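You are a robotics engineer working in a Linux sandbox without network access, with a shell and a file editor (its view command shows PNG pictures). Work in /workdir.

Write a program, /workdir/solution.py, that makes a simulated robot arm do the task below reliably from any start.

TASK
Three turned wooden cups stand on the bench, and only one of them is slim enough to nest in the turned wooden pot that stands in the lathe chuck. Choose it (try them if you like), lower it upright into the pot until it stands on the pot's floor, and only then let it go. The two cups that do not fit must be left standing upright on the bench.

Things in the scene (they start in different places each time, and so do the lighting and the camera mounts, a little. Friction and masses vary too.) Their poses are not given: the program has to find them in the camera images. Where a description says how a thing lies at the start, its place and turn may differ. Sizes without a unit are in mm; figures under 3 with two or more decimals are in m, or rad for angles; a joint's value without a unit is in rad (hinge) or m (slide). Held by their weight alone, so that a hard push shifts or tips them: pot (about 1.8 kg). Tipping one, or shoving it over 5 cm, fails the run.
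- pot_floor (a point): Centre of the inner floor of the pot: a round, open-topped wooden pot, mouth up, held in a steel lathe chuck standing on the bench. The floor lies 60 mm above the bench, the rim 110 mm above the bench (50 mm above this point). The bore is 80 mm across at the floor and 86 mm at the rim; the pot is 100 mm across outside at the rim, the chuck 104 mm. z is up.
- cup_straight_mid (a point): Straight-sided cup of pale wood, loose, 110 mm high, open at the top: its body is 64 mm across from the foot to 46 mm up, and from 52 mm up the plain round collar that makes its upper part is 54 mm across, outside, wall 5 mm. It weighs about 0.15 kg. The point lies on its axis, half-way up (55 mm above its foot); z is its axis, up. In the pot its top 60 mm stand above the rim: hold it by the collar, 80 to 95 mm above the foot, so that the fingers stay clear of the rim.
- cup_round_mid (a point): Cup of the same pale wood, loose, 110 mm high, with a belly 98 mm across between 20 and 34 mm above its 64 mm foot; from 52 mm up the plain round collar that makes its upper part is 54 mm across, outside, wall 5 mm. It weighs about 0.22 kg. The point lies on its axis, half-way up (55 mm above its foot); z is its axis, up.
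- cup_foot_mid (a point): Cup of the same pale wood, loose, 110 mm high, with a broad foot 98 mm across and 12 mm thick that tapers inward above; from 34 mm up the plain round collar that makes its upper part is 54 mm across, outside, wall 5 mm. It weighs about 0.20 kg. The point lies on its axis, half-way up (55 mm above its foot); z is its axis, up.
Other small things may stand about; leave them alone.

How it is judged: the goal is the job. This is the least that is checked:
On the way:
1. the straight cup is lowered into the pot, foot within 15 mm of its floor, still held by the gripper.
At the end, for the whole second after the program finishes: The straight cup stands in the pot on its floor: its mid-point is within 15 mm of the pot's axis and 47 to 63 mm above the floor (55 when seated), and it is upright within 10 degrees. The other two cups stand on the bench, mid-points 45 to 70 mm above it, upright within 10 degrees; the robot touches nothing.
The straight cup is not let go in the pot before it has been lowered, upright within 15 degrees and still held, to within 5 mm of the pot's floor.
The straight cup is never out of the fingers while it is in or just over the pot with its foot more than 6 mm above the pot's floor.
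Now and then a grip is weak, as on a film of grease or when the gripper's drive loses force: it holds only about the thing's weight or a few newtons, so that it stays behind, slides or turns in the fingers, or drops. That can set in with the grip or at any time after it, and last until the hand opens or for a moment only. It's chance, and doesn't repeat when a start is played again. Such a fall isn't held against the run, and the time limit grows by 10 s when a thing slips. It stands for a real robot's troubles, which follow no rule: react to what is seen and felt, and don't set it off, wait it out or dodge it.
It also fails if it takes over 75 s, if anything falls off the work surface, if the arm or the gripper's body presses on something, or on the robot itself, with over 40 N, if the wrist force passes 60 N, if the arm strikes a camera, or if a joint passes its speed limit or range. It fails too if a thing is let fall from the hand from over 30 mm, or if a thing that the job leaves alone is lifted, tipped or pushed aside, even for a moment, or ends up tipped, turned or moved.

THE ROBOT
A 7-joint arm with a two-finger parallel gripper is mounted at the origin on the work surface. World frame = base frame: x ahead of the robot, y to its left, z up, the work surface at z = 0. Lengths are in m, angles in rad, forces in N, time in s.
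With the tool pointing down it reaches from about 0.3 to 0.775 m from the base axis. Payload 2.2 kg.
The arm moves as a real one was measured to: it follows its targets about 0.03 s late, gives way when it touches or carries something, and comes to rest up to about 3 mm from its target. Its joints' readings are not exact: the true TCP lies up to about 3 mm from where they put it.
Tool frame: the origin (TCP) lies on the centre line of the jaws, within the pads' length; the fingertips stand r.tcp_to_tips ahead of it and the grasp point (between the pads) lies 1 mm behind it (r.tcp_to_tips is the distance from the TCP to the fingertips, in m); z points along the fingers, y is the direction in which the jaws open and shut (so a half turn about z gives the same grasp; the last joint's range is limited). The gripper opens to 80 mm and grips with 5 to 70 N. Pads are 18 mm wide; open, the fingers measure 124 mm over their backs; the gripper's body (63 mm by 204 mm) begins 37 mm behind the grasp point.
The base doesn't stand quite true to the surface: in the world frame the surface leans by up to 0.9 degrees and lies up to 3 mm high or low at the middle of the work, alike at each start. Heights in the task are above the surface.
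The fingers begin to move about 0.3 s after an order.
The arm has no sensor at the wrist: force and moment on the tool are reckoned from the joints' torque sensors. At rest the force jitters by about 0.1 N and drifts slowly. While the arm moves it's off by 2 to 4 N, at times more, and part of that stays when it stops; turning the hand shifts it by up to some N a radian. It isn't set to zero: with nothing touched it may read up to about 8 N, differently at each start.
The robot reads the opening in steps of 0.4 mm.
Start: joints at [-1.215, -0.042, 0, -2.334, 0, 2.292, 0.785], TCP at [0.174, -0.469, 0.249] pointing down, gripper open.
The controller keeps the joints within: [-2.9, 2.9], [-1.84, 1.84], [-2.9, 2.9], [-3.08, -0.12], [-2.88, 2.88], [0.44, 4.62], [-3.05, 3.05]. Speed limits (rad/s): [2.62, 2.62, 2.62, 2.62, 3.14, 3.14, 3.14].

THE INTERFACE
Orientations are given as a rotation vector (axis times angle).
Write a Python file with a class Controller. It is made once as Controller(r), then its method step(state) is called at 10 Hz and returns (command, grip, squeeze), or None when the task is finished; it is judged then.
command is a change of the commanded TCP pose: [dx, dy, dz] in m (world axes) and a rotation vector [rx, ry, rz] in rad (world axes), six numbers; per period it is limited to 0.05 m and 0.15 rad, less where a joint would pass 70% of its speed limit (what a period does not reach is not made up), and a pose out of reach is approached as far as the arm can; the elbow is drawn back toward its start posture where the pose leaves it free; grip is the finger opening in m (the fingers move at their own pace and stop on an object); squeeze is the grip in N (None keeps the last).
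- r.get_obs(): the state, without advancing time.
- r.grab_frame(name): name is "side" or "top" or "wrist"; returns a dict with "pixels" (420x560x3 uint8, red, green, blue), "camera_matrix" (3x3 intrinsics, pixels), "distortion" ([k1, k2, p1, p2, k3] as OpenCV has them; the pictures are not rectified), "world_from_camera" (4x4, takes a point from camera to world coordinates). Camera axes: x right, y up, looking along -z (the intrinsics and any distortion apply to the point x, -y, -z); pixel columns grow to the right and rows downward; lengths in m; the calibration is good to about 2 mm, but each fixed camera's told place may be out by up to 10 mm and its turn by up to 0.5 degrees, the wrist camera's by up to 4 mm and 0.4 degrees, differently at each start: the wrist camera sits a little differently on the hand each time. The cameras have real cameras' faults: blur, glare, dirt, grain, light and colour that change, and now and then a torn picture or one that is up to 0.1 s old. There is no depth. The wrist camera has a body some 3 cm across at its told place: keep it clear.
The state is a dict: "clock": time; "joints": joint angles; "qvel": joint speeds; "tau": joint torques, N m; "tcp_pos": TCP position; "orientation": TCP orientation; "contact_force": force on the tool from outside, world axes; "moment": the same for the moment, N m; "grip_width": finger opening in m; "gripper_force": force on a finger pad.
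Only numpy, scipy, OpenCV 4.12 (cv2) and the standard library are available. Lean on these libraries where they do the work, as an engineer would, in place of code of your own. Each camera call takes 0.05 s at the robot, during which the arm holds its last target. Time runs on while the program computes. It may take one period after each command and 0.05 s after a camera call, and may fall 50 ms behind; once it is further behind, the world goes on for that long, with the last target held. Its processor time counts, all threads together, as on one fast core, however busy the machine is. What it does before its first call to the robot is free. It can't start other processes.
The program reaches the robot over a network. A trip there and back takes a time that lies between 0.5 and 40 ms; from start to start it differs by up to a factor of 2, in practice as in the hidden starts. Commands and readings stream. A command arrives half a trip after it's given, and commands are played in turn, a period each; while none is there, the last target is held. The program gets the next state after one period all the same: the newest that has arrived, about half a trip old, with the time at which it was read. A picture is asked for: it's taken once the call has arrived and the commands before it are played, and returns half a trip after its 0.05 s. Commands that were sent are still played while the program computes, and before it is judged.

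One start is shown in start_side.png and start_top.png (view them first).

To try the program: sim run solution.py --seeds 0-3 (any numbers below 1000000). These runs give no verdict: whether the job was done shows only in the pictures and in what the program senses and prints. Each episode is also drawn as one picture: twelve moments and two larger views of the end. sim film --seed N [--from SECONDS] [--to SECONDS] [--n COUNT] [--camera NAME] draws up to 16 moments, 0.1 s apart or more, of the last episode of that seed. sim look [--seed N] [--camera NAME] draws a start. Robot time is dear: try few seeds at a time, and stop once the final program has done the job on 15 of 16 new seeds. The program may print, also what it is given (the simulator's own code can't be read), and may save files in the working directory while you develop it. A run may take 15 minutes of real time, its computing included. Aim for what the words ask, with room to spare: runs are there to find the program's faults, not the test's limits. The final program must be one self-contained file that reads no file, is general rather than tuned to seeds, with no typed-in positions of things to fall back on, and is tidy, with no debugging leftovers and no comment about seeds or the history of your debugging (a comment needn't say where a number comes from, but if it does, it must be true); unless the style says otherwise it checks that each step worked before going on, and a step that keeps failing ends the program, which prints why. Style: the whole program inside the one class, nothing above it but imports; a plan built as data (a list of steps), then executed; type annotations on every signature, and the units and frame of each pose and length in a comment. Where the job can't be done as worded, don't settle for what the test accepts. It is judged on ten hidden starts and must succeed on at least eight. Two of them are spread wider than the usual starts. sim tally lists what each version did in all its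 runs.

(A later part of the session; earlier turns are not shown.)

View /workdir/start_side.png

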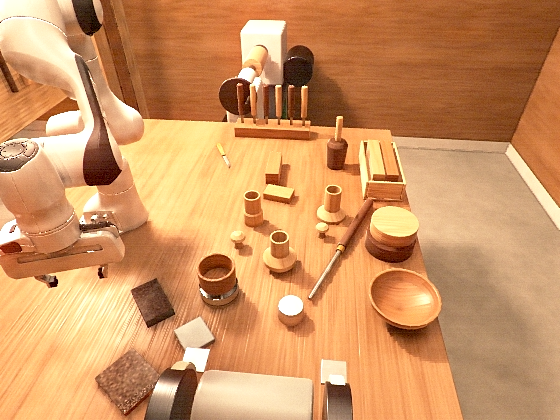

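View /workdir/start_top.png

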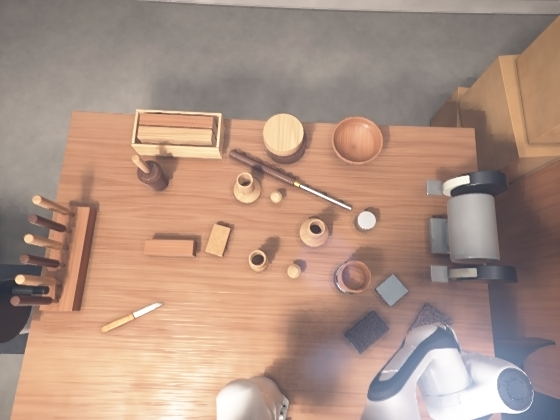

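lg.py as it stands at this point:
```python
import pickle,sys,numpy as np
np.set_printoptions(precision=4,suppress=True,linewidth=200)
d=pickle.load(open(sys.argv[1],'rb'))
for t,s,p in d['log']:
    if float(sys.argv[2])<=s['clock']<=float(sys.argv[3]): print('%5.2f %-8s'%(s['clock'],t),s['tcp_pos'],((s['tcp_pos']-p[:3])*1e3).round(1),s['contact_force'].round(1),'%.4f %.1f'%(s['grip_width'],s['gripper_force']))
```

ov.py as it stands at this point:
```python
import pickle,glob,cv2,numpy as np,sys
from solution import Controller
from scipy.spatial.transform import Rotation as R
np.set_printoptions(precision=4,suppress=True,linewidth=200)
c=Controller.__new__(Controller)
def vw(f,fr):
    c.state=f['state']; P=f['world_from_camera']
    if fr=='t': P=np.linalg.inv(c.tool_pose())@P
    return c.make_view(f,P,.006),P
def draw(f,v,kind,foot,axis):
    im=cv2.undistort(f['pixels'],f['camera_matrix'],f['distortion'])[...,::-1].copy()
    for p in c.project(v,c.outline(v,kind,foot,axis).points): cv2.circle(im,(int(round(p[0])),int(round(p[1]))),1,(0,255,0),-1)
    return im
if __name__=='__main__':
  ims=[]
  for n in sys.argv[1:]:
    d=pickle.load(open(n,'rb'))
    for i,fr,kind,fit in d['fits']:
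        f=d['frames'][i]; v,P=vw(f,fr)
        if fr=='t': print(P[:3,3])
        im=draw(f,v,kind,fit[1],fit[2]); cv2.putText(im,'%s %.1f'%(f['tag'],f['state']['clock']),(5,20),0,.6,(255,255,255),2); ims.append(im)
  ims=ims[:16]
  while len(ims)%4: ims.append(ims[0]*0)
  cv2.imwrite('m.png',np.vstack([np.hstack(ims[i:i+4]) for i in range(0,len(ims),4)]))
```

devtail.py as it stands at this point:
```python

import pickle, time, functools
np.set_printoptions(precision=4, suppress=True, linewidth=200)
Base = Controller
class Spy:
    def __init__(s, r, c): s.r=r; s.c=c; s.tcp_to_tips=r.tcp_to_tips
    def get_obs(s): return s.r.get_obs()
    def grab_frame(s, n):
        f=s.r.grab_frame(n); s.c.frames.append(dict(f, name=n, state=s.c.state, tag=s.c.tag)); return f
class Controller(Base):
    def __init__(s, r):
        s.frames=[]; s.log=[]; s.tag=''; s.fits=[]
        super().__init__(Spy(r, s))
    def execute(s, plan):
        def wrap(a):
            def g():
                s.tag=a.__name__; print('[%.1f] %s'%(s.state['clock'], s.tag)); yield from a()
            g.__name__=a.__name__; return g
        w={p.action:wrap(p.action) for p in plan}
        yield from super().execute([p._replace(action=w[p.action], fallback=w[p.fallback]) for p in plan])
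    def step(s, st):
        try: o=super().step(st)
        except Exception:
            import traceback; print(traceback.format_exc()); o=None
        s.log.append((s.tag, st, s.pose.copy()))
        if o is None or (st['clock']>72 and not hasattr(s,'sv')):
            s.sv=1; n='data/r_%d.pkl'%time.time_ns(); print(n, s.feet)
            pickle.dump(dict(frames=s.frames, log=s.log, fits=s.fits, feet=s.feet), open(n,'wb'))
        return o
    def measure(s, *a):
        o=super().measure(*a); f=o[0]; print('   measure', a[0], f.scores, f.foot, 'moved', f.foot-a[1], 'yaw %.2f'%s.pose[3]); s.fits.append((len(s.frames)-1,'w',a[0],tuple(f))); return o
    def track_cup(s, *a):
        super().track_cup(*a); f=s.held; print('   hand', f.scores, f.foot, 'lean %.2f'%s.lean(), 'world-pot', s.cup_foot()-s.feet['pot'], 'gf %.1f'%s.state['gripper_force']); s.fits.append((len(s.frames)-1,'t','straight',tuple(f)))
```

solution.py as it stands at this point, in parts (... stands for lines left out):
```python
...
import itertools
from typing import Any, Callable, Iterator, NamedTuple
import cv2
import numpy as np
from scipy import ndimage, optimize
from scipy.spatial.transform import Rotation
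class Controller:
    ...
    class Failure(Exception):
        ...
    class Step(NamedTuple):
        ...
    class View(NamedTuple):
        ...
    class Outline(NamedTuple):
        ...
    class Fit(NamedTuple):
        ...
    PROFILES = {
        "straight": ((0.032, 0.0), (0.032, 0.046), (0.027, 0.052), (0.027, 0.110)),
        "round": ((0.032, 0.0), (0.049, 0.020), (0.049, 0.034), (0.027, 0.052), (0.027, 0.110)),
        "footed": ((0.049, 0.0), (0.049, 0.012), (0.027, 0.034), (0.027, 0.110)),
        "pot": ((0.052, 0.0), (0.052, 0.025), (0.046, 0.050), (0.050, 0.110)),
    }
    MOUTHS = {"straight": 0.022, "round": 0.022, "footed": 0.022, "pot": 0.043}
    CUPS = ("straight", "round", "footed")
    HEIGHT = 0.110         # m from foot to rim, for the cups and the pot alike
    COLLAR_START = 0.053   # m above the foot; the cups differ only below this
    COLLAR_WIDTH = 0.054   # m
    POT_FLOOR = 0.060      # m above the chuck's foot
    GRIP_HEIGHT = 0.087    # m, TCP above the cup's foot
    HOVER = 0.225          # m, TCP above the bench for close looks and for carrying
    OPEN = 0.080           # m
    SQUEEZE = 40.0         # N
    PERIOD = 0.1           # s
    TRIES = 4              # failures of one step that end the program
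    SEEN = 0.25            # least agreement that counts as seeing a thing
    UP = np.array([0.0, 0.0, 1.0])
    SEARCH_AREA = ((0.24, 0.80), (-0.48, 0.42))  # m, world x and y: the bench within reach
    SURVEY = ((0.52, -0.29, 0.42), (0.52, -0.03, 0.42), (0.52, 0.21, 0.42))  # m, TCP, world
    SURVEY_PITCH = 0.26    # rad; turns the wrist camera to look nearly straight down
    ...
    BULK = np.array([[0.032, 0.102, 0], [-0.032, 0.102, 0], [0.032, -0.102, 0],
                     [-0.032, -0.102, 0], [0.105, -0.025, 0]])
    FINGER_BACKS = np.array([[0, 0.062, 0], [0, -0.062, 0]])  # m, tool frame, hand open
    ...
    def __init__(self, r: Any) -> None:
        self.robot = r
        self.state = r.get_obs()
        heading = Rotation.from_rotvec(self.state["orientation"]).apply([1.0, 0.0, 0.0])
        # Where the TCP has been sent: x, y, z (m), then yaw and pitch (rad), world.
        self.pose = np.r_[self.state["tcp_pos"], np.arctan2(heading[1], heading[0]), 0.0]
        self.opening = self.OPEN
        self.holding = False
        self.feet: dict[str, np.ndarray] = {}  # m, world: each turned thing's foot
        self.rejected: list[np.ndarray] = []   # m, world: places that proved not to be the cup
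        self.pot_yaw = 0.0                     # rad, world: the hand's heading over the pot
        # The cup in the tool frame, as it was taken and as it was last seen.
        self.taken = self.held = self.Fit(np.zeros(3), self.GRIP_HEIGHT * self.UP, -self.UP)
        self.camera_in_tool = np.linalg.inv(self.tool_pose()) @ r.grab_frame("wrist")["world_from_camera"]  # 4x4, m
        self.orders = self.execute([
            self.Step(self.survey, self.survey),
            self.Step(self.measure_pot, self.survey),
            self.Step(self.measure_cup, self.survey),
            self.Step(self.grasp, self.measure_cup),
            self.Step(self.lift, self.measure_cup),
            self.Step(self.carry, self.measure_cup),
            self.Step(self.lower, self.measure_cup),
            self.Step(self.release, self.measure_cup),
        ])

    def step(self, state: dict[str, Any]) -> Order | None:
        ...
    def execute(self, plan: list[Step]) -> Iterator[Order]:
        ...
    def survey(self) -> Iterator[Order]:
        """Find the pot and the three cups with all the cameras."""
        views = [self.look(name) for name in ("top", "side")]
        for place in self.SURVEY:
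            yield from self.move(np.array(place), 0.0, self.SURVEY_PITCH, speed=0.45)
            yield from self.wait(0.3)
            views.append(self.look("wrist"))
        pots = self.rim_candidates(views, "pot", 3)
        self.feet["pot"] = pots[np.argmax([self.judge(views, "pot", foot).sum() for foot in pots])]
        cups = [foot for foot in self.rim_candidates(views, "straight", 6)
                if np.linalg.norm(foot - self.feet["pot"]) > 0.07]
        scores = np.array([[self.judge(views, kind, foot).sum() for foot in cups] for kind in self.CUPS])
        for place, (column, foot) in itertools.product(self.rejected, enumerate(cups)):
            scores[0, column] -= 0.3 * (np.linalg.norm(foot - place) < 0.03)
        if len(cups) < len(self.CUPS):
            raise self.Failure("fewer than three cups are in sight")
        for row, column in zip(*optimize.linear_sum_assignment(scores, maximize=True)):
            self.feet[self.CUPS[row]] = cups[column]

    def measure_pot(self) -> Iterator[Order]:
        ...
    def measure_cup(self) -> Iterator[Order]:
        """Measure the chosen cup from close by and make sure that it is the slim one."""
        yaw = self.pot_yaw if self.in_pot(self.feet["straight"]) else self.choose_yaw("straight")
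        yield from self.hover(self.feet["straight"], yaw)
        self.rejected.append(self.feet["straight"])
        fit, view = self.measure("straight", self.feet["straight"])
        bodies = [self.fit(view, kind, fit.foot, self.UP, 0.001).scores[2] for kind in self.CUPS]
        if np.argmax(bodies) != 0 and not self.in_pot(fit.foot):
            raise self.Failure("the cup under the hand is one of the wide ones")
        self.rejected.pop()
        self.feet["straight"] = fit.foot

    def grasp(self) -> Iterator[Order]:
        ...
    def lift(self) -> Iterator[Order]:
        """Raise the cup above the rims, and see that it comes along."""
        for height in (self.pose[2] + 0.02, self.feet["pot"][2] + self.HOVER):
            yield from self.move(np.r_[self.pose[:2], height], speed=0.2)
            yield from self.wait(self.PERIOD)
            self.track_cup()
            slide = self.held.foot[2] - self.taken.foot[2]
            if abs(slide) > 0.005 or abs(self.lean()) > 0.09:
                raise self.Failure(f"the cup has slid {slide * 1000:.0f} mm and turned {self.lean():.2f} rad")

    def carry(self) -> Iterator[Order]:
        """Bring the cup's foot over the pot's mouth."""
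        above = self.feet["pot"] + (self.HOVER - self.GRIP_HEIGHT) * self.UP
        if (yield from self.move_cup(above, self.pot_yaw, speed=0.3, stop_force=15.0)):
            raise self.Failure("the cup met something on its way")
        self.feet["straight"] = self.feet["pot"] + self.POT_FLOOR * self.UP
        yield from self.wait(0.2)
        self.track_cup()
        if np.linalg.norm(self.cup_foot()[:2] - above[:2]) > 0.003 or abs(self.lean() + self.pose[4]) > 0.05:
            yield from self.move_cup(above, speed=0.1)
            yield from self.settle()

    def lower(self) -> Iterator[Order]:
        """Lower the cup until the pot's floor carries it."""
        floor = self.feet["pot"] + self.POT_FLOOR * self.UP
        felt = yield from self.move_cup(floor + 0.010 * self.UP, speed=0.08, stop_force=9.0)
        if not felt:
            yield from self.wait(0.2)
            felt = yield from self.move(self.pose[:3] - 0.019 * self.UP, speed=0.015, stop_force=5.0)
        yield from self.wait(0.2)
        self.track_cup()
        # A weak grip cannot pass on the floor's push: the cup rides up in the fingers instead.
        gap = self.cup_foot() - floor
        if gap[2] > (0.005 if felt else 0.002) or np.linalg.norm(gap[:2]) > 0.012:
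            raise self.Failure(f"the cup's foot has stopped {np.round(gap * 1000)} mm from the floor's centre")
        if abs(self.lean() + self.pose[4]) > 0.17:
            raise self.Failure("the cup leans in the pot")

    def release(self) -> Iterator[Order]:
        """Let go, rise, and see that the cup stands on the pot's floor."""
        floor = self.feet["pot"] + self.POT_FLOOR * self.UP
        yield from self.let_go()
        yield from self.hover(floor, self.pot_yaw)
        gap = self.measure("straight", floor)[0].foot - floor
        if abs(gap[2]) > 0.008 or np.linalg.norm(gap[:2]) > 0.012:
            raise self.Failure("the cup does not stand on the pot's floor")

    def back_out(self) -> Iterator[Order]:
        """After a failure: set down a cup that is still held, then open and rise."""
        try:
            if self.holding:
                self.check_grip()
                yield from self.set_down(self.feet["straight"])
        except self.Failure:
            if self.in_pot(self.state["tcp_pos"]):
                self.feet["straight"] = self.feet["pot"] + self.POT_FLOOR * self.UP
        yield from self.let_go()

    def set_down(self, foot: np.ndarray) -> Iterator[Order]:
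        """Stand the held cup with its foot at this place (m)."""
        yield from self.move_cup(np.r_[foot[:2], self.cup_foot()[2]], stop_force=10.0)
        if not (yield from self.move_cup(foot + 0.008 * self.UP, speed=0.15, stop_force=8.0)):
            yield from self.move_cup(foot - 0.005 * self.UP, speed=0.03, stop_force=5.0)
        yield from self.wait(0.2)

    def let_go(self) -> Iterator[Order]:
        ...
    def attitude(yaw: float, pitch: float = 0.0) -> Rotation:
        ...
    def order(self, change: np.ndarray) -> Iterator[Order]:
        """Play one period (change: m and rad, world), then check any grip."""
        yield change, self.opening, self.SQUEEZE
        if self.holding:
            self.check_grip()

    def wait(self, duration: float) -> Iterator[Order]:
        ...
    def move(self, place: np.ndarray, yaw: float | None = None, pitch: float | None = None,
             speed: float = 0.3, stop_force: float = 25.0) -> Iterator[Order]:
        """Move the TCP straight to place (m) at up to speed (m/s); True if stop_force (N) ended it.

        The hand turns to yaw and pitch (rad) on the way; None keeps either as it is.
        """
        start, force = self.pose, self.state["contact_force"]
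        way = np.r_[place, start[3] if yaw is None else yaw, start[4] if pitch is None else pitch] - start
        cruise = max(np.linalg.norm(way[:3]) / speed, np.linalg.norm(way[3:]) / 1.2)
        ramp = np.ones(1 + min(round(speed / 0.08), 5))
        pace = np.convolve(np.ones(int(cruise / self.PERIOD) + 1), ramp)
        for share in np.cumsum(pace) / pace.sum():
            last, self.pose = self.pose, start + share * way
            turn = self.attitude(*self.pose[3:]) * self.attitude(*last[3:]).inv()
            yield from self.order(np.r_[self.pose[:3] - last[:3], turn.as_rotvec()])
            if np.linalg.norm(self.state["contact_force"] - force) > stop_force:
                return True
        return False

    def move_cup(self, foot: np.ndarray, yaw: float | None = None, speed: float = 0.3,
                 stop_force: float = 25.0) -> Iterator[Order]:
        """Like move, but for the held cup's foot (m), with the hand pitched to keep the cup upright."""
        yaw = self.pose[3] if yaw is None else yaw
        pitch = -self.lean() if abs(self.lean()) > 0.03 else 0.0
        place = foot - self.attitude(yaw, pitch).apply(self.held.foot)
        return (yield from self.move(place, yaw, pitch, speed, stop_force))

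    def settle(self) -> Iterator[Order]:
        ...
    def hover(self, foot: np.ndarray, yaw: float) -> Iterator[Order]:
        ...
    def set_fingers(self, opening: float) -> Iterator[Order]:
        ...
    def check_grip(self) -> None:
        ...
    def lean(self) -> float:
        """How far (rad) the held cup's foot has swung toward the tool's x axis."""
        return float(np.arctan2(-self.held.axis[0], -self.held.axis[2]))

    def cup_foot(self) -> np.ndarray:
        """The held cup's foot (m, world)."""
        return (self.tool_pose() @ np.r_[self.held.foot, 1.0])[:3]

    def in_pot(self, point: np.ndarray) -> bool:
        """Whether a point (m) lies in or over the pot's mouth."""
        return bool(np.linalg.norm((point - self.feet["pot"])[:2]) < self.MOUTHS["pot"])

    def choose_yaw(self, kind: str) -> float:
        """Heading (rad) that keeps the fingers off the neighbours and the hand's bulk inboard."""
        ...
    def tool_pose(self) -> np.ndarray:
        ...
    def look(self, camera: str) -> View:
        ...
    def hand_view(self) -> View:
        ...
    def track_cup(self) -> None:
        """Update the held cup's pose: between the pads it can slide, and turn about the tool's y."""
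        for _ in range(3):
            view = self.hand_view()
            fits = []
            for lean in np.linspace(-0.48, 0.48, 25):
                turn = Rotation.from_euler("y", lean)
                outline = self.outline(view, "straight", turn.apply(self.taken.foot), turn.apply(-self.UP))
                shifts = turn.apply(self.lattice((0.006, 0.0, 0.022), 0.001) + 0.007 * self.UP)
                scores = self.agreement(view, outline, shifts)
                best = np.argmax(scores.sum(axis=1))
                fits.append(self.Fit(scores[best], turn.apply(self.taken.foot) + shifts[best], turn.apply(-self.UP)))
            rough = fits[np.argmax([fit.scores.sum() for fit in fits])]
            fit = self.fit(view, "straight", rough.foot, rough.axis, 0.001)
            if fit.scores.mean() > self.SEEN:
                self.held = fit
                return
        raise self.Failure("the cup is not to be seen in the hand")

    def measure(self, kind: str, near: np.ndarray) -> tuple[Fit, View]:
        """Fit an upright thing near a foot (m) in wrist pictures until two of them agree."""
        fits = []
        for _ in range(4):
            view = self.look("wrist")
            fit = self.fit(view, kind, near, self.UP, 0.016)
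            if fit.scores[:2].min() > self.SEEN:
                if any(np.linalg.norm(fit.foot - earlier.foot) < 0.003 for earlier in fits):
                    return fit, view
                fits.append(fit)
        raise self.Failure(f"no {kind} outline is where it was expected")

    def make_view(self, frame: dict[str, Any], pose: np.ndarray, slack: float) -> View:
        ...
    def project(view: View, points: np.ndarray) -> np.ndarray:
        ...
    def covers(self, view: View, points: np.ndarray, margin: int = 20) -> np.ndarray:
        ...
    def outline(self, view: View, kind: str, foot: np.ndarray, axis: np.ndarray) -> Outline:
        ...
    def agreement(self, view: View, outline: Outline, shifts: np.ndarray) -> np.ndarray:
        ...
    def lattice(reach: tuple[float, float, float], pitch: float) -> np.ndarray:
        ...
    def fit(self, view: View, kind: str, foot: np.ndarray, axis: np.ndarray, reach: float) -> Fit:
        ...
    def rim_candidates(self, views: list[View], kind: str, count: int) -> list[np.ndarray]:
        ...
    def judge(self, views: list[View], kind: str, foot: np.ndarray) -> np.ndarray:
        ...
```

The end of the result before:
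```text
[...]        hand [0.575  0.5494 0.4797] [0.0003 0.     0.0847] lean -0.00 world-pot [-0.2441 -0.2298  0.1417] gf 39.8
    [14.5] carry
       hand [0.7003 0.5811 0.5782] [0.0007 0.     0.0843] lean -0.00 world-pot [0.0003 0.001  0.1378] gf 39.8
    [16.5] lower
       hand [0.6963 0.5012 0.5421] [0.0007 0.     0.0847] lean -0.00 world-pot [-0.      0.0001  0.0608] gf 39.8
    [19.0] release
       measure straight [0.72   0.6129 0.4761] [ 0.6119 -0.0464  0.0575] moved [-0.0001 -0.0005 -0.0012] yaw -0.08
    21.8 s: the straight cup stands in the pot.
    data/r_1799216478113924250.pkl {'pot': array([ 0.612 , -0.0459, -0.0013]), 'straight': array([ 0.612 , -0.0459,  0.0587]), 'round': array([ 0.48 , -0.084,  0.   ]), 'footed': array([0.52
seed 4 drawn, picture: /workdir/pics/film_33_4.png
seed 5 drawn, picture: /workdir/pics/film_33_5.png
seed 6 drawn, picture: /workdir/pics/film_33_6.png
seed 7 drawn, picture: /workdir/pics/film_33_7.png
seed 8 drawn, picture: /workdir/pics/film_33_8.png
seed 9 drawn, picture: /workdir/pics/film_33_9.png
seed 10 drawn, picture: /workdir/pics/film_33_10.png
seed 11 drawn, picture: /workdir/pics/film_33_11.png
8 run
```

```bash
cd /workdir; python3 lg.py data/r_1799216447640251234.pkl 12.2 15.5; python3 ov.py data/r_1799216429797340298.pkl data/r_1799216447640251234.pkl >/dev/null
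```

View /workdir/m.png

```text
12.25 grasp    [0.5831 0.025  0.0832] [0.  0.1 0.4] [ 1.3 -0.5 -1.2] 0.0802 0.0
12.35 grasp    [0.583  0.025  0.0832] [-0.1  0.   0.3] [ 1.5 -0.7 -0.6] 0.0758 0.0
12.45 grasp    [0.583  0.0249 0.0831] [-0.1 -0.   0.3] [ 1.3 -0.8 -0.7] 0.0668 0.0
12.55 grasp    [0.5829 0.0249 0.0831] [-0.1 -0.1  0.2] [ 1.5 -0.7 -0.9] 0.0569 0.0
12.65 grasp    [0.5829 0.0248 0.0831] [-0.1 -0.1  0.2] [ 1.3 -0.6  0.3] 0.0525 40.0
12.75 lift     [0.5829 0.0248 0.0831] [-0.1 -0.1 -3.1] [ 1.1 -0.8  0.4] 0.0525 40.0
12.93 lift     [0.5831 0.0251 0.0835] [ 0.   0.1 -9.4] [ 0.8 -0.5 -1.6] 0.0525 5.9
13.03 lift     [0.5835 0.0249 0.087 ] [  0.5   0.  -12.6] [ 0.9 -1.  -2.7] 0.0525 5.9
13.12 lift     [0.5841 0.0249 0.0954] [ 1.  -0.1 -7.5] [ 1.  -0.9 -1.6] 0.0525 5.9
13.22 lift     [0.5838 0.0249 0.1031] [ 0.8 -0.   0.3] [ 1.  -1.4 -0.1] 0.0525 5.9
13.32 lift     [0.5833 0.025  0.1049] [0.3 0.2 1.6] [ 1.6 -0.8  0.8] 0.0525 5.9
13.55 lift     [0.5826 0.0249 0.1042] [-0.4  0.3  0.5] [ 1.6 -0.6  0.1] 0.0525 5.9
13.65 lift     [0.5826 0.0248 0.1042] [-0.4  0.3  0.1] [ 1.7 -0.3  0.2] 0.0525 5.9
13.75 lift     [0.5826 0.0247 0.1042] [-0.3  0.4 -0.3] [ 1.7 -0.4 -0. ] 0.0525 5.9
13.85 lift     [0.5826 0.0245 0.1042] [-0.3  0.4 -0.7] [ 1.6 -0.2 -0.3] 0.0525 5.9
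13.95 lift     [0.5827 0.0243 0.1044] [-0.2  0.2 -2.2] [ 1.5 -0.1 -0.4] 0.0525 5.9
14.05 lift     [0.5829 0.0241 0.1049] [ 0.  -0.  -3.2] [ 1.5 -0.6 -0.7] 0.0525 5.9
14.15 lift     [0.5833 0.0241 0.1066] [ 0.4 -0.1 -3.2] [ 1.3 -1.1 -0.8] 0.0525 5.9
14.25 lift     [0.5833 0.0241 0.1087] [ 0.3 -0.1  1.5] [ 1.4 -0.5 -1.6] 0.0525 5.9
14.35 lift     [0.5832 0.0241 0.1097] [ 0.3 -0.1  5.1] [ 1.5 -0.8 -0.1] 0.0525 5.9
14.45 lift     [0.5823 0.0238 0.1083] [-0.6 -0.3  6.3] [ 1.5 -1.   0.3] 0.0525 5.9
14.55 lift     [0.5821 0.024  0.1053] [-0.8 -0.2  5.9] [ 1.4 -0.8  1.1] 0.0525 5.9
14.65 lift     [0.5821 0.0242 0.1019] [-0.9  0.1  5.1] [ 1.3 -0.7  1.4] 0.0525 5.9
14.75 lift     [0.582  0.0242 0.0994] [-0.9  0.   2.6] [ 1.3 -1.4  1.1] 0.0525 5.9
14.85 lift     [0.582  0.0241 0.0977] [-1.  -0.   0.9] [ 1.  -1.5  1.1] 0.0525 5.9
14.95 lift     [0.582  0.0242 0.0975] [-0.9  0.   0.7] [ 1.1 -1.4  0.7] 0.0525 5.9
15.05 lift     [0.582  0.0242 0.0975] [-0.9  0.   0.7] [ 1.4 -1.7  0.5] 0.0525 5.9
15.15 lift     [0.582  0.0242 0.0975] [-0.9  0.   0.7] [ 1.1 -1.5  0.8] 0.0525 5.9
15.25 lift     [0.582  0.0242 0.0975] [-0.9  0.   0.7] [ 1.2 -1.4  0.6] 0.0525 5.9
15.35 lift     [0.582  0.024  0.0975] [-0.9 -0.1  0.7] [ 1.2 -1.9  0.9] 0.0565 0.0
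15.45 lift     [0.582  0.024  0.0975] [-0.9 -0.2  0.7] [ 1.  -1.4  1.1] 0.0660 0.0
```

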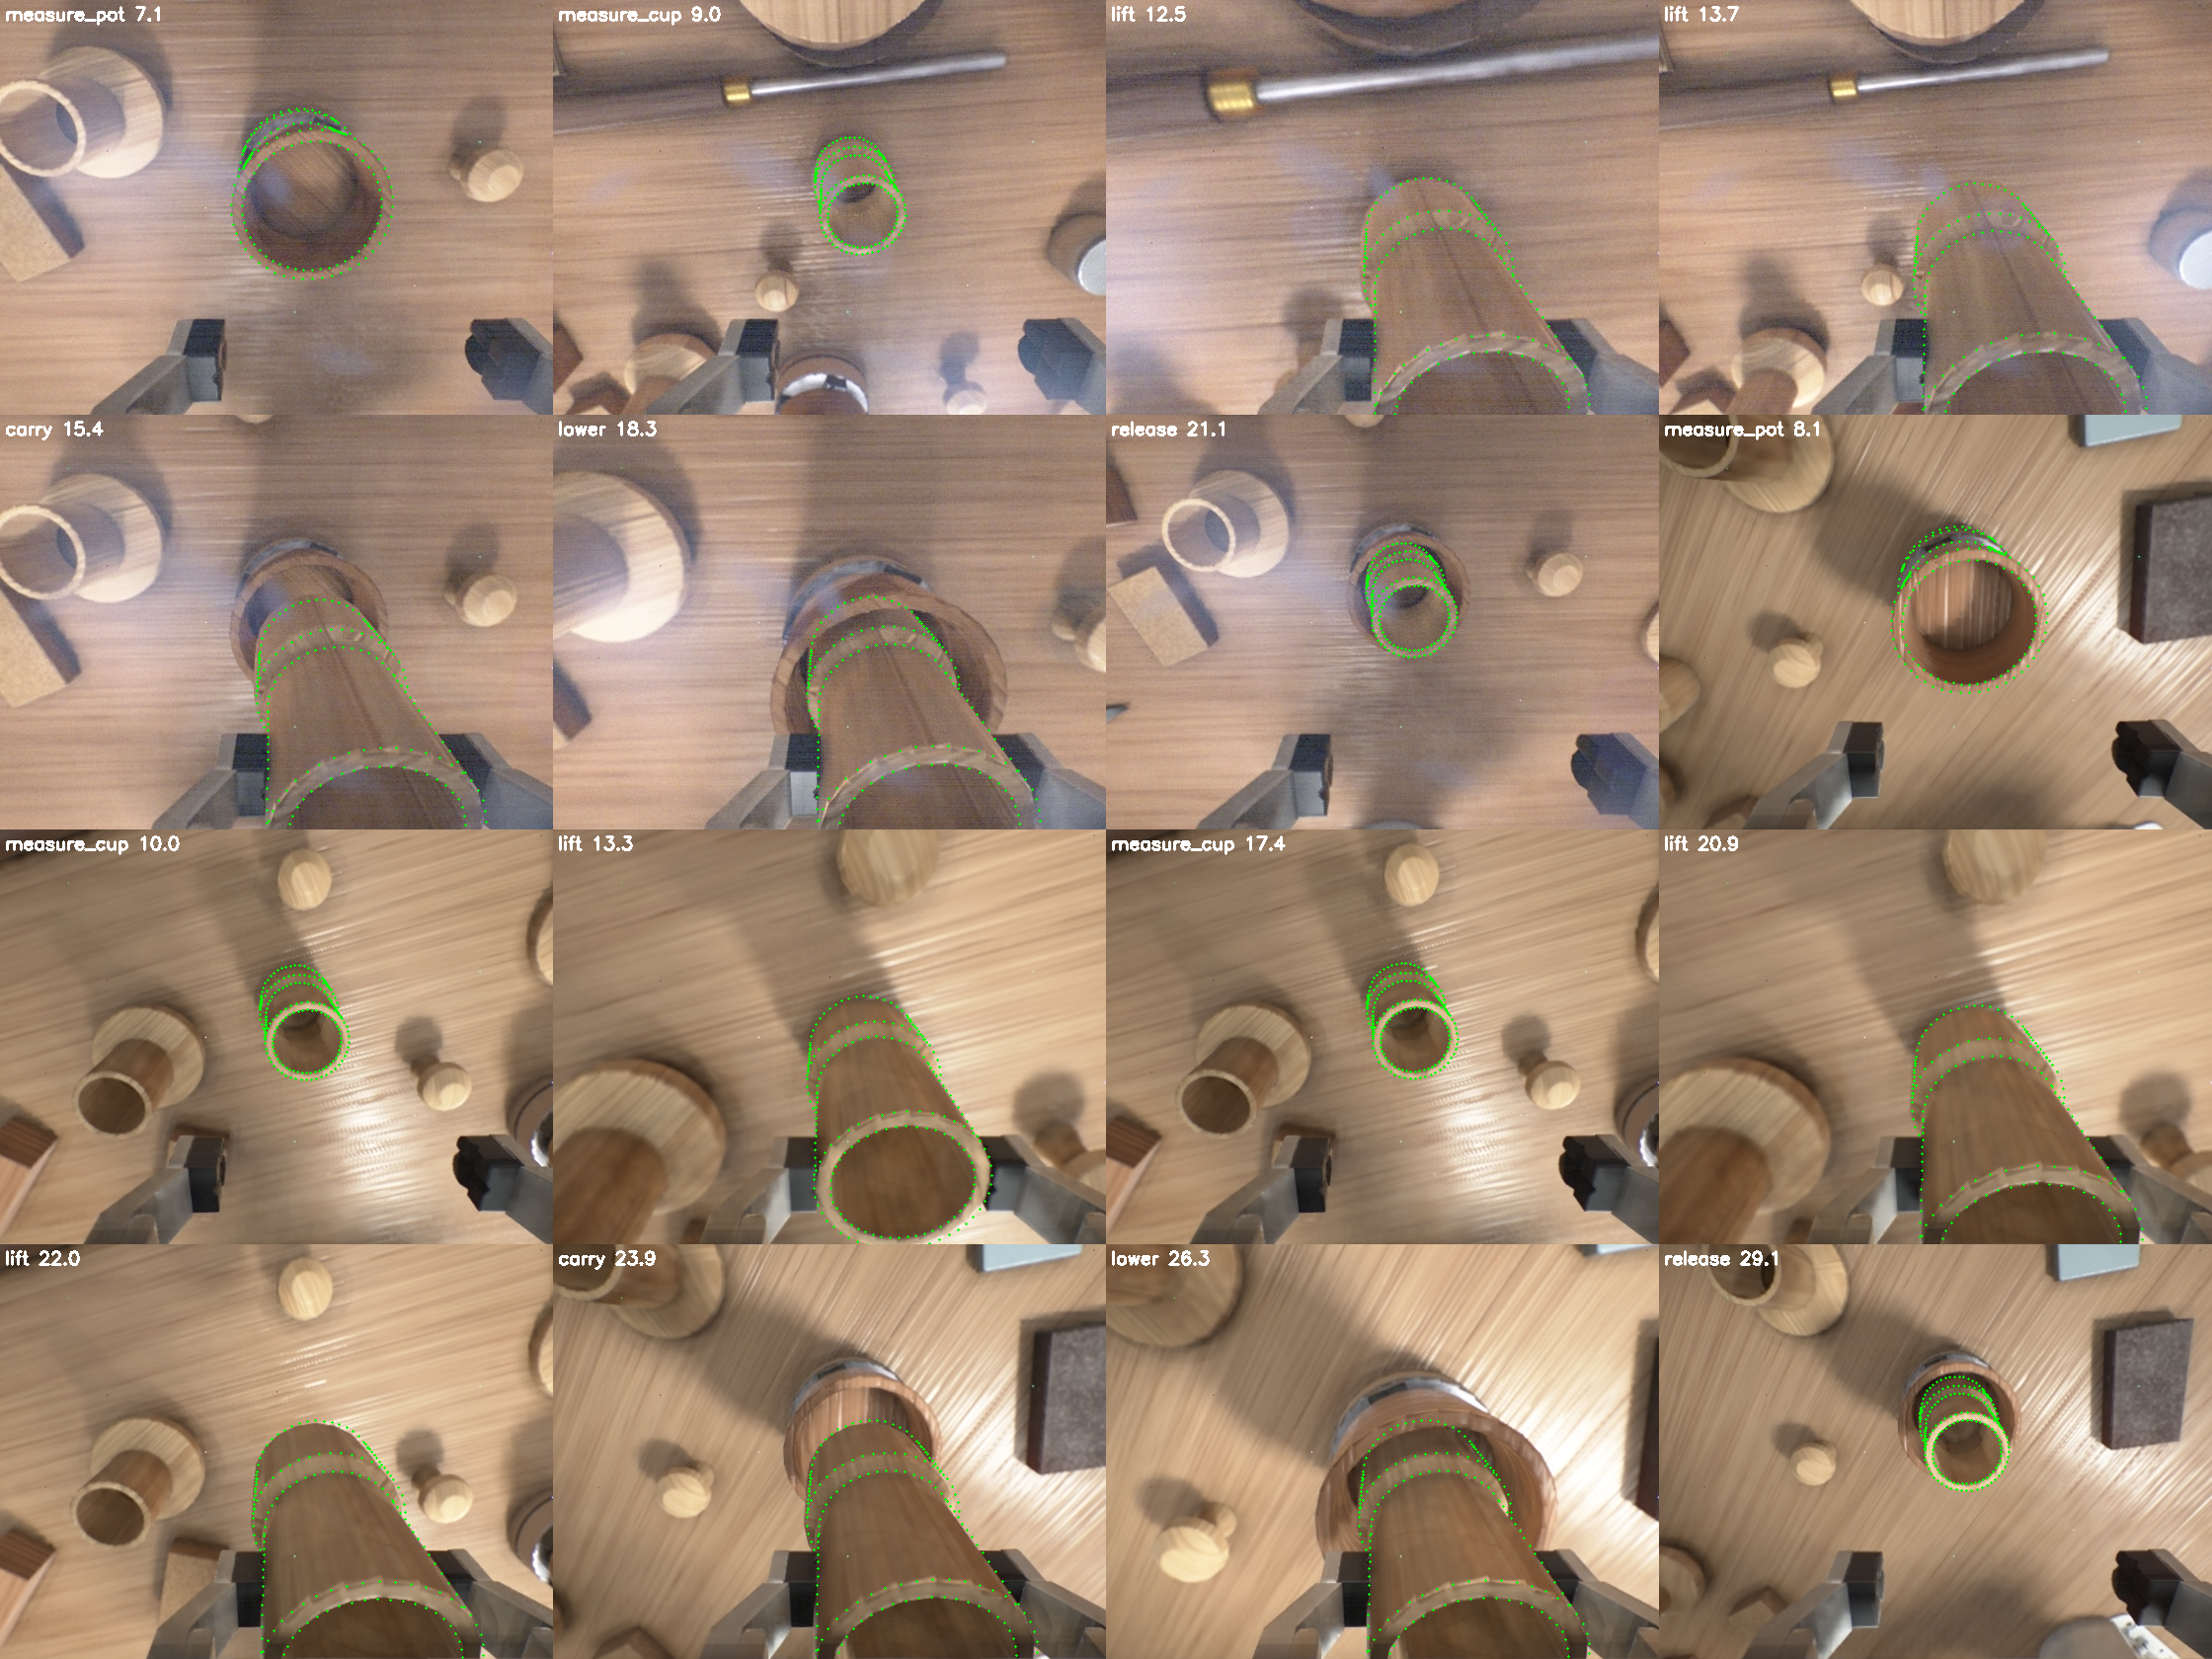

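```bash
cd /workdir; python3 - <<'E'
s=open('solution.py').read()
def rep(a,b,new):
    global s
    i=s.index(a); j=s.index(b,i); s=s[:i]+new+s[j:]
def sub(a,b):
    global s
    assert s.count(a)==1,a; s=s.replace(a,b)
sub('''                if np.linalg.norm(foot - self.feet["pot"]) > 0.07]
''','''                if np.linalg.norm(foot - self.feet["pot"]) > 0.07] + [self.pot_floor()]
''')
sub('''        if len(cups) < len(self.CUPS):
            raise self.Failure("fewer than three cups are in sight")
''','''        if len(cups) < len(self.CUPS):
            raise self.Failure("fewer than three cups are in sight")
''')
sub('''        if np.argmax(bodies) != 0 and not''','''        if max(bodies) > bodies[0] + 0.03 and not''')
sub('''        self.feet["straight"] = self.feet["pot"] + self.POT_FLOOR * self.UP
        yield from self.wait(0.2)
''','''        yield from self.wait(0.2)
''')
sub('''if np.linalg.norm(self.cup_foot()[:2] - above[:2]) > 0.003 or abs(self.lean() + self.pose[4]) > 0.05:''','''if np.linalg.norm(self.cup_foot()[:2] - above[:2]) > 0.003 or self.lean() != 0:''')
rep("    def lower(","    def release(",'''    def lower(self) -> Iterator[Order]:
        """Lower the cup until the pot's floor carries it."""
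        floor = self.pot_floor()
        free = self.state["contact_force"][2]
        if not (yield from self.move_cup(floor + 0.010 * self.UP, speed=0.07, stop_force=9.0)):
            yield from self.wait(0.2)
            free = self.state["contact_force"][2]
            yield from self.move_cup(floor - 0.009 * self.UP, speed=0.015, stop_force=5.0)
        yield from self.wait(0.2)
        felt = self.state["contact_force"][2] - free > 2.5
        self.track_cup()
        # A weak grip cannot pass on the floor's push, and then the picture alone has to show it.
        gap = self.cup_foot() - floor
        if gap[2] > (0.008 if felt else 0.003) or np.linalg.norm(gap[:2]) > 0.012:
            raise self.Failure(f"the cup's foot has stopped {np.round(gap * 1000)} mm from the floor's centre")
        if abs(self.lean() + self.pose[4]) > 0.2:
            raise self.Failure("the cup leans in the pot")

''')
sub('''        floor = self.feet["pot"] + self.POT_FLOOR * self.UP
        yield from self.let_go()''','''        floor = self.feet["straight"] = self.pot_floor()
        yield from self.let_go()''')
sub('''                self.feet["straight"] = self.feet["pot"] + self.POT_FLOOR * self.UP
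''','''                self.feet["straight"] = self.pot_floor()
''')
sub('''        yield from self.move_cup(np.r_[foot[:2], self.cup_foot()[2]], stop_force=10.0)
''','''        if np.linalg.norm(self.pose[:2] - foot[:2]) > 0.02:
            for place in (self.cup_foot(), foot):
                yield from self.move_cup(np.r_[place[:2], self.feet["pot"][2] + self.CARRY], speed=0.2)
''')
sub('''self.feet["pot"] + (self.HOVER - self.GRIP_HEIGHT) * self.UP''','''self.feet["pot"] + self.CARRY * self.UP''')
sub('''self.feet["pot"][2] + self.HOVER):''','''self.feet["pot"][2] + self.CARRY + self.GRIP_HEIGHT):''')
sub('''    HOVER = 0.225          # m, TCP above the bench for close looks and for carrying
''','''    HOVER = 0.225          # m, TCP above a thing's foot for a close look
    CARRY = 0.138          # m, the carried cup's foot above the bench
''')
sub('''            if np.linalg.norm(self.state["contact_force"] - force) > stop_force:
                return True
        return False
''','''            push = self.state["contact_force"] - force
            if -push @ way[:3] > stop_force * np.linalg.norm(way[:3]) or np.linalg.norm(push) > stop_force + 12:
                yield from self.halt()
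                return True
        return False

    def halt(self) -> Iterator[Order]:
        """Draw the target back to within 3 mm of the TCP, so that the arm stops pushing."""
        lead = self.pose[:3] - self.state["tcp_pos"]
        change = np.r_[np.clip(lead, -0.003, 0.003) - lead, 0.0, 0.0, 0.0]
        self.pose = self.pose + change[:5]
        yield change, self.opening, self.SQUEEZE
''')
sub('''        try:
            if self.holding:''','''        yield from self.halt()
        try:
            if self.holding:''')
sub('''        pitch = -self.lean() if abs(self.lean()) > 0.03 else 0.0
''','''        pitch = -self.lean()
''')
sub('''    def in_pot(''','''    def pot_floor(self) -> np.ndarray:
        """The centre of the pot's floor (m, world)."""
        return self.feet["pot"] + self.POT_FLOOR * self.UP

    def in_pot(''')
sub('''            for lean in np.linspace(-0.48, 0.48, 25):''','''            leans = np.r_[0.0, np.linspace(0.08, 0.48, 11), np.linspace(-0.08, -0.48, 11)]
            for lean in leans:''')
sub('''np.argmax([fit.scores.sum() for fit in fits])]''','''np.argmax([fit.scores.sum() for fit in fits] + 0.1 * (leans == 0))]''')
sub('''            if fit.scores[:2].min() > self.SEEN:''','''            if fit.scores[0] > 0.4 and fit.scores[1] > 0.15:''')
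sub("self.Step(self.lower, self.measure_cup)","self.Step(self.lower, self.measure_cup)")
open('solution.py','w').write(s)
t=open('devtail.py').read()
t=t.replace("        s.log.append(","""        if FAULT and s.tag==FAULT[0] and o is not None:
            s.n=getattr(s,'n',0)+1
            if FAULT[1]<=s.n<FAULT[1]+2: o=(o[0],0.058,o[2]); print('   forced open',st['clock'],st['tcp_pos'])
        s.log.append(""")
open('devtail.py','w').write(t)
E
cat > go.sh <<'E'
(cat solution.py devtail.py; echo "FAULT=${2:-None}") > dev.py; sim run dev.py --seeds $1 | cut -c1-170
E
cat > t3.py <<'E'
from ov import *
for n in sorted(glob.glob('data/r_*.pkl')):
    d=pickle.load(open(n,'rb')); F=d['frames']
    F0=[f for f in F if f['tag']=='survey'][:5]
    V=[c.make_view(f,f['world_from_camera'],.006 if f['name']=='wrist' else .014) for f in F0]
    out=[]
    for p in c.rim_candidates(V,'straight',6): out.append([c.judge(V,k,p).sum() for k in c.CUPS])
    print(n,' '.join(str(np.round(o,2)) for o in out))
    i,fr,k,fit=d['fits'][1]; v,_=vw(F[i],'w')
    print('    close',np.array([c.fit(v,k,fit[1],c.UP,.001).scores[2] for k in c.CUPS]), 'mouth at wrong places',np.array([c.fit(v,'straight',fit[1]+o,c.UP,.016).scores[0] for o in ([.05,0,0],[0,.05,0],[-.04,-.04,0])]))
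E
python3 t3.py; sh go.sh 12-14 "('carry',3)"; sh go.sh 15 "('lower',1)"; sh go.sh 16 "('lift',9)"
```

```text
data/r_1799216240252085603.pkl [1.62 1.37 1.33] [1.15 1.45 1.59] [1.17 1.47 1.27] [0.87 0.79 0.75] [0.66 0.72 0.67] [0.44 0.51 0.51]
    close [0.5303 0.1966 0.1353] mouth at wrong places [0.195  0.129  0.3157]
data/r_1799216240542335027.pkl [1.56 1.3  1.28] [1.28 1.51 1.37] [1.19 1.4  1.62] [1.04 0.97 0.99] [0.64 0.67 0.64] [0.59 0.48 0.48]
    close [0.5206 0.1399 0.064 ] mouth at wrong places [-0.0033  0.0677  0.0975]
data/r_1799216241706908427.pkl [1.51 1.23 1.23] [1.23 1.66 1.46] [1.16 1.36 1.52] [0.85 0.73 0.76] [0.71 0.72 0.71] [0.48 0.54 0.5 ]
    close [0.4264 0.1076 0.104 ] mouth at wrong places [0.216  0.1739 0.146 ]
data/r_1799216243377459733.pkl [1.54 1.3  1.31] [1.24 1.38 1.57] [1.08 1.43 1.28] [1.03 0.97 0.97] [0.52 0.54 0.54] [0.62 0.54 0.51]
    close [0.4528 0.0542 0.0039] mouth at wrong places [0.0772 0.2117 0.1332]
data/r_1799216426248567559.pkl [1.37 1.22 1.22] [1.26 1.59 1.35] [1.25 1.34 1.52] [0.98 0.85 0.86] [0.74 0.84 0.78] [0.52 0.44 0.4 ]
    close [0.4499 0.1249 0.0423] mouth at wrong places [0.1242 0.2728 0.0019]
data/r_1799216426264570763.pkl [1.6  1.36 1.33] [1.26 1.67 1.5 ] [1.19 1.32 1.5 ] [0.97 0.87 0.89] [0.7  0.79 0.76] [0.52 0.57 0.54]
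    close [0.4569 0.156  0.1308] mouth at wrong places [0.0417 0.0938 0.3112]
data/r_1799216429797340298.pkl [1.48 1.27 1.25] [1.29 1.47 1.69] [1.14 1.47 1.3 ] [0.88 0.81 0.79] [0.57 0.65 0.63] [0.55 0.48 0.45]
    close [0.2446 0.0068 0.0271] mouth at wrong places [0.231  0.1729 0.1535]
data/r_1799216447640251234.pkl [1.42 1.29 1.28] [1.2  1.31 1.5 ] [1.19 1.46 1.29] [0.81 0.79 0.79] [0.7  0.67 0.63] [0.58 0.65 0.63]
    close [0.3584 0.1889 0.1266] mouth at wrong places [0.1577 0.1473 0.1742]
data/r_1799216458781492006.pkl [1.21 1.42 1.63] [1.21 1.61 1.49] [1.53 1.29 1.25] [0.96 0.86 0.85] [0.65 0.67 0.64] [0.6  0.61 0.58]
    close [0.3812 0.1007 0.0502] mouth at wrong places [0.1795 0.2816 0.1467]
data/r_1799216459984407557.pkl [1.25 1.36 1.55] [1.25 1.57 1.44] [1.47 1.29 1.24] [1.15 0.95 1.  ] [0.69 0.68 0.65] [0.54 0.55 0.52]
    close [0.4211 0.0702 0.0917] mouth at wrong places [0.1325 0.2041 0.2058]
data/r_1799216463153947224.pkl [1.24 1.61 1.43] [1.18 1.36 1.49] [1.29 1.15 1.13] [0.94 0.9  0.94] [0.57 0.52 0.55] [0.75 0.8  0.76]
    close [0.4058 0.1074 0.1778] mouth at wrong places [0.2189 0.2996 0.1048]
data/r_1799216478113924250.pkl [1.18 1.51 1.28] [1.08 1.28 1.48] [1.17 1.05 1.03] [0.99 0.84 0.88] [0.53 0.56 0.52] [0.62 0.63 0.65]
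    close [0.5216 0.1237 0.105 ] mouth at wrong places [0.1592 0.1361 0.1554]
seed 12: ran (52.58 s, 3.78 s of it while the program computed)
  peaks (forces smoothed over 0.04 s; joint_speed as a share of its limit): {'wrist_N': 4.63, 'joint_speed': 0.59}
  printed:
    /workdir/dev.py:288: RuntimeWarning: invalid value encountered in scalar multiply
      if -push @ way[:3] > stop_force * np.linalg.norm(way[:3]) or np.linalg.norm(push) > stop_force + 12:
    [0.1] survey
    [5.0] measure_pot
       measure pot [0.6645 0.5101 0.4002] [0.4809 0.1071 0.0036] moved [ 0.0009 -0.0009  0.0036] yaw 0.02
    [7.2] measure_cup
       measure straight [0.6945 0.4938 0.4248] [ 0.526 -0.124  0.   ] moved [0. 0. 0.] yaw -0.23
    [8.9] grasp
    [11.8] lift
       hand [0.6721 0.4665 0.2366] [-0.0003 -0.0007  0.0849] lean -0.00 world-pot [ 0.0449 -0.2297  0.0201] gf 40.0
       hand [0.7131 0.473  0.2542] [-0.0003 -0.0007  0.0849] lean -0.00 world-pot [ 0.0444 -0.2293  0.1414] gf 40.0
    [13.7] carry
       forced open 14.0333 [ 0.5246 -0.1139  0.2275]
       forced open 14.1333 [ 0.5219 -0.0981  0.2274]
    14.7 s: carry failed: the cup's collar is not between the fingers
    [16.4] measure_cup
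    17.5 s: measure_cup failed: no straight outline is where it was expected
    [19.1] survey
    [24.0] measure_pot
       measure pot [0.6599 0.5097 0.4046] [0.4811 0.1071 0.0039] moved [ 0.0031 -0.0009  0.0039] yaw 0.02
    [26.1] measure_cup
       measure straight [0.4291 0.3167 0.2398] [ 0.6323 -0.3035 -0.0112] moved [ 0.0023  0.0125 -0.0112] yaw 1.54
    28.6 s: measure_cup failed: the cup under the hand is one of the wide ones
    [29.8] survey
    [35.0] measure_pot
       measure pot [0.6654 0.5105 0.439 ] [0.4809 0.1073 0.004 ] moved [ 0.0009 -0.0027  0.004 ] yaw 0.03
    [37.1] measure_cup
    39.6 s: measure_cup failed: no straight outline is where it was expected
    [40.9] survey
    [46.1] measure_pot
       measure pot [0.6612 0.5126 0.4132] [0.4809 0.1072 0.0036] moved [ 0.0009 -0.0008  0.0036] yaw 0.02
    [48.2] measure_cup
       measure straight [0.7014 0.4448 0.1199] [ 0.6767 -0.0869 -0.0013] moved [-0.0013 -0.0009 -0.0013] yaw -0.13
    50.0 s: measure_cup failed: the cup under the hand is one of the wide ones
    Giving up: measure_cup keeps failing.
    data/r_1799216678143612698.pkl {'pot': array([0.4809, 0.1072, 0.0036]), 'straight': array([ 0.678, -0.086,  0.   ]), 'round': array([0.624, 0.204, 0.   ]), 'footed': 
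seed 13: ran (55.89 s, 2.94 s of it while the program computed)
  peaks (forces smoothed over 0.04 s; joint_speed as a share of its limit): {'wrist_N': 3.39, 'joint_speed': 0.43}
  printed:
    /workdir/dev.py:288: RuntimeWarning: invalid value encountered in scalar multiply
      if -push @ way[:3] > stop_force * np.linalg.norm(way[:3]) or np.linalg.norm(push) > stop_force + 12:
    [0.1] survey
    [5.0] measure_pot
       measure pot [0.6416 0.4302 0.4092] [ 0.4597 -0.1344  0.0012] moved [-0.0023 -0.0004  0.0012] yaw -0.28
    [7.3] measure_cup
       measure straight [0.7449 0.5521 0.4127] [ 0.5909 -0.2173 -0.0017] moved [-0.0031  0.0027 -0.0017] yaw -1.05
    [9.2] grasp
    [12.0] lift
       hand [0.5253 0.4921 0.4775] [-0.0006  0.0013  0.0856] lean -0.00 world-pot [ 0.1295 -0.0828  0.0198] gf 40.0
       hand [0.5192 0.5001 0.4574] [-0.0006  0.0013  0.0856] lean -0.00 world-pot [ 0.129  -0.0825  0.1404] gf 40.0
    [13.7] carry
       forced open 14.0833 [ 0.5854 -0.2128  0.2246]
       forced open 14.1833 [ 0.5759 -0.2065  0.2247]
    14.8 s: carry failed: the cup's collar is not between the fingers
    [16.5] measure_cup
    17.6 s: measure_cup failed: no straight outline is where it was expected
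    [19.1] survey
    [23.5] measure_pot
       measure pot [0.6183 0.4419 0.4452] [ 0.4597 -0.1341  0.0013] moved [-0.0023  0.0019  0.0013] yaw -0.29
    [26.1] measure_cup
       measure straight [0.8299 0.172  0.0449] [ 0.6479 -0.3121  0.0085] moved [0.0019 0.0159 0.0085] yaw 1.53
    [28.9] grasp
    32.2 s: grasp failed: the cup's collar is not between the fingers
    [34.4] measure_cup
       measure straight [0.8404 0.202  0.0394] [ 0.6483 -0.3072  0.0123] moved [0.0004 0.0049 0.0037] yaw 1.55
    [35.5] grasp
    38.9 s: grasp failed: the cup's collar is not between the fingers
    [41.1] measure_cup
       measure straight [0.8397 0.2032 0.0567] [ 0.6483 -0.3059  0.0132] moved [0.     0.0013 0.0009] yaw 1.56
    [42.2] grasp
    45.6 s: grasp failed: the cup's collar is not between the fingers
    [47.8] measure_cup
       measure straight [0.8368 0.2075 0.0455] [ 0.6479 -0.3051  0.0143] moved [-0.0004  0.0008  0.0011] yaw 1.56
    [48.9] grasp
    52.3 s: grasp failed: the cup's collar is not between the fingers
    Giving up: grasp keeps failing.
    data/r_1799216672806190888.pkl {'pot': array([ 0.4597, -0.1341,  0.0013]), 'straight': array([ 0.6479, -0.3051,  0.0143]), 'round': array([0.59 , 0.142, 0.   ]), 'foo
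seed 14: ran (54.05 s, 3.54 s of it while the program computed)
  peaks (forces smoothed over 0.04 s; joint_speed as a share of its limit): {'wrist_N': 6.09, 'joint_speed': 0.62}
  printed:
    /workdir/dev.py:288: RuntimeWarning: invalid value encountered in scalar multiply
      if -push @ way[:3] > stop_force * np.linalg.norm(way[:3]) or np.linalg.norm(push) > stop_force + 12:
    [0.1] survey
    [5.0] measure_pot
       measure pot [0.6078 0.2857 0.3755] [ 0.4499 -0.2417 -0.0016] moved [-0.0021 -0.0017 -0.0016] yaw 1.31
    [8.0] measure_cup
       measure straight [0.7154 0.5168 0.4036] [0.5471 0.0967 0.0013] moved [-0.0009 -0.0013  0.0013] yaw 0.48
    [9.9] grasp
    [12.7] lift
       hand [0.6224 0.4994 0.2978] [-0.0013  0.0007  0.0857] lean -0.00 world-pot [0.0961 0.3368 0.0256] gf 40.0
       hand [0.6226 0.5101 0.3562] [-0.0005  0.0003  0.0849] lean -0.00 world-pot [0.096  0.3373 0.1417] gf 40.0
    [14.2] carry
       forced open 14.5 [0.5446 0.0873 0.222 ]
       forced open 14.6 [0.5406 0.0716 0.2221]
    15.2 s: carry failed: the cup's collar is not between the fingers
    [16.9] measure_cup
    18.5 s: measure_cup failed: no straight outline is where it was expected
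    [20.0] survey
    [24.9] measure_pot
       measure pot [0.6131 0.2957 0.3415] [ 0.4501 -0.2416 -0.0015] moved [-0.0019 -0.0016 -0.0015] yaw 1.31
    [27.7] measure_cup
    29.3 s: measure_cup failed: no straight outline is where it was expected
    [30.7] survey
    [36.0] measure_pot
       measure pot [0.6149 0.2752 0.3565] [ 0.4499 -0.2415 -0.0011] moved [-0.0021 -0.0015 -0.0011] yaw 1.31
    [38.8] measure_cup
    40.5 s: measure_cup failed: no straight outline is where it was expected
    [42.0] survey
    [46.5] measure_pot
       measure pot [0.5959 0.2931 0.3512] [ 0.4503 -0.2417 -0.0021] moved [-0.0017 -0.0017 -0.0021] yaw 1.31
    [49.4] measure_cup
    51.3 s: measure_cup failed: no straight outline is where it was expected
    Giving up: measure_cup keeps failing.
    data/r_1799216681276577864.pkl {'pot': array([ 0.4503, -0.2417, -0.0021]), 'straight': array([ 0.618, -0.47 ,  0.   ]), 'round': array([ 0.698, -0.024,  0.   ]), 'foo
seed 12 drawn, picture: /workdir/pics/film_36_12.png
seed 13 drawn, picture: /workdir/pics/film_36_13.png
seed 14 drawn, picture: /workdir/pics/film_36_14.png
3 run
seed 15: ran (32.65 s, 1.91 s of it while the program computed)
  peaks (forces smoothed over 0.04 s; joint_speed as a share of its limit): {'wrist_N': 4.57, 'joint_speed': 0.47}
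  printed:
    [0.1] survey
    [5.1] measure_pot
       measure pot [0.6586 0.4919 0.3242] [ 0.602  -0.0944  0.0005] moved [ 0.     -0.0004  0.0005] yaw -0.15
    [7.4] measure_cup
       measure straight [0.7556 0.4974 0.3165] [ 0.4851 -0.2848 -0.0007] moved [-0.0049 -0.0048 -0.0007] yaw 1.48
    [9.9] grasp
    [12.7] lift
       hand [0.5442 0.4469 0.4357] [ 0.0016 -0.0047  0.0854] lean -0.00 world-pot [-0.1217 -0.1884  0.0219] gf 40.0
       hand [0.5192 0.4689 0.522 ] [ 0.0016 -0.0047  0.0854] lean -0.00 world-pot [-0.1224 -0.1883  0.1414] gf 40.0
    [14.5] carry
       hand [0.6633 0.5039 0.5268] [ 0.0016 -0.0043  0.0854] lean -0.00 world-pot [-0.0011  0.0002  0.1372] gf 40.0
    [16.6] lower
       forced open 16.6417 [ 0.5985 -0.0982  0.2231]
       forced open 16.9 [ 0.5983 -0.0986  0.2227]
    17.5 s: lower failed: the cup's collar is not between the fingers
    [19.4] measure_cup
       measure straight [0.6839 0.5449 0.4131] [ 0.5989 -0.0921  0.0593] moved [-0.0031  0.0023 -0.0012] yaw -0.15
    [20.5] grasp
    [23.4] lift
       hand [0.6812 0.5166 0.4366] [ 0.0004 -0.0044  0.0842] lean -0.00 world-pot [-0.0024  0.0071  0.0838] gf 40.0
       hand [0.6924 0.5118 0.3855] [ 0.0004 -0.0044  0.0842] lean -0.00 world-pot [-0.0032  0.0072  0.1423] gf 40.0
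    [24.7] carry
       hand [0.6931 0.5113 0.3888] [ 0.0004 -0.0044  0.0842] lean -0.00 world-pot [-0.0015  0.001   0.1376] gf 40.0
    [25.6] lower
       hand [0.6409 0.56   0.4368] [ 0.0004 -0.0044  0.0846] lean -0.00 world-pot [-0.0007  0.0007  0.0615] gf 40.0
    [28.2] release
       measure straight [0.6786 0.5446 0.4099] [ 0.6007 -0.0935  0.0597] moved [-0.0013  0.0009 -0.0008] yaw -0.15
    31.0 s: the straight cup stands in the pot.
    data/r_1799216727557742856.pkl {'pot': array([ 0.602 , -0.0944,  0.0005]), 'straight': array([ 0.602 , -0.0944,  0.0605]), 'round': array([0.578, 0.04 , 0.   ]), 'foo
seed 15 drawn, picture: /workdir/pics/film_37_15.png
1 run
seed 16: ran (30.8 s, 2.27 s of it while the program computed)
  peaks (forces smoothed over 0.04 s; joint_speed as a share of its limit): {'wrist_N': 7.52, 'joint_speed': 0.51}
  printed:
    /workdir/dev.py:288: RuntimeWarning: invalid value encountered in scalar multiply
      if -push @ way[:3] > stop_force * np.linalg.norm(way[:3]) or np.linalg.norm(push) > stop_force + 12:
    [0.1] survey
    [5.1] measure_pot
       measure pot [0.6589 0.4454 0.3956] [0.4269 0.0411 0.0044] moved [ 0.0009 -0.0009  0.0044] yaw 0.10
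    [7.3] measure_cup
       measure straight [0.681  0.5745 0.5049] [0.6116 0.2133 0.0027] moved [-0.0004  0.0013  0.0027] yaw -0.97
    [9.4] grasp
    [12.2] lift
       hand [0.7128 0.5329 0.3989] [ 0.0009 -0.0013  0.0854] lean -0.00 world-pot [0.1863 0.1724 0.0215] gf 40.0
       forced open 13.4 [0.6124 0.2136 0.1357]
       forced open 13.5 [0.6122 0.2136 0.1597]
    14.0 s: lift failed: the cup is not to be seen in the hand
    [16.4] measure_cup
       measure straight [0.6751 0.559  0.5138] [0.6213 0.2116 0.0025] moved [ 0.0097 -0.0017 -0.0001] yaw -0.96
    [17.4] grasp
    [20.2] lift
       hand [0.7023 0.5617 0.4268] [ 0.0007 -0.0013  0.0854] lean -0.00 world-pot [0.1956 0.1706 0.0213] gf 39.6
       hand [0.7145 0.5639 0.4194] [ 0.0007 -0.0013  0.085 ] lean -0.00 world-pot [0.1949 0.1704 0.142 ] gf 39.6
    [21.9] carry
       hand [0.6783 0.5086 0.3012] [ 0.0007 -0.0013  0.085 ] lean -0.00 world-pot [-0.0019 -0.0007  0.1378] gf 39.6
    [23.6] lower
       hand [0.6983 0.4862 0.3413] [ 0.0015 -0.0017  0.0842] lean -0.00 world-pot [ 0.0003 -0.0005  0.0606] gf 39.7
    [26.4] release
       measure straight [0.7346 0.5516 0.4618] [0.4265 0.0397 0.0623] moved [-0.0004 -0.0013 -0.0021] yaw 0.10
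    29.1 s: the straight cup stands in the pot.
    data/r_1799216779535443938.pkl {'pot': array([0.4269, 0.0411, 0.0044]), 'straight': array([0.4269, 0.0411, 0.0644]), 'round': array([ 0.434, -0.248,  0.   ]), 'footed
seed 16 drawn, picture: /workdir/pics/film_38_16.png
1 run
```

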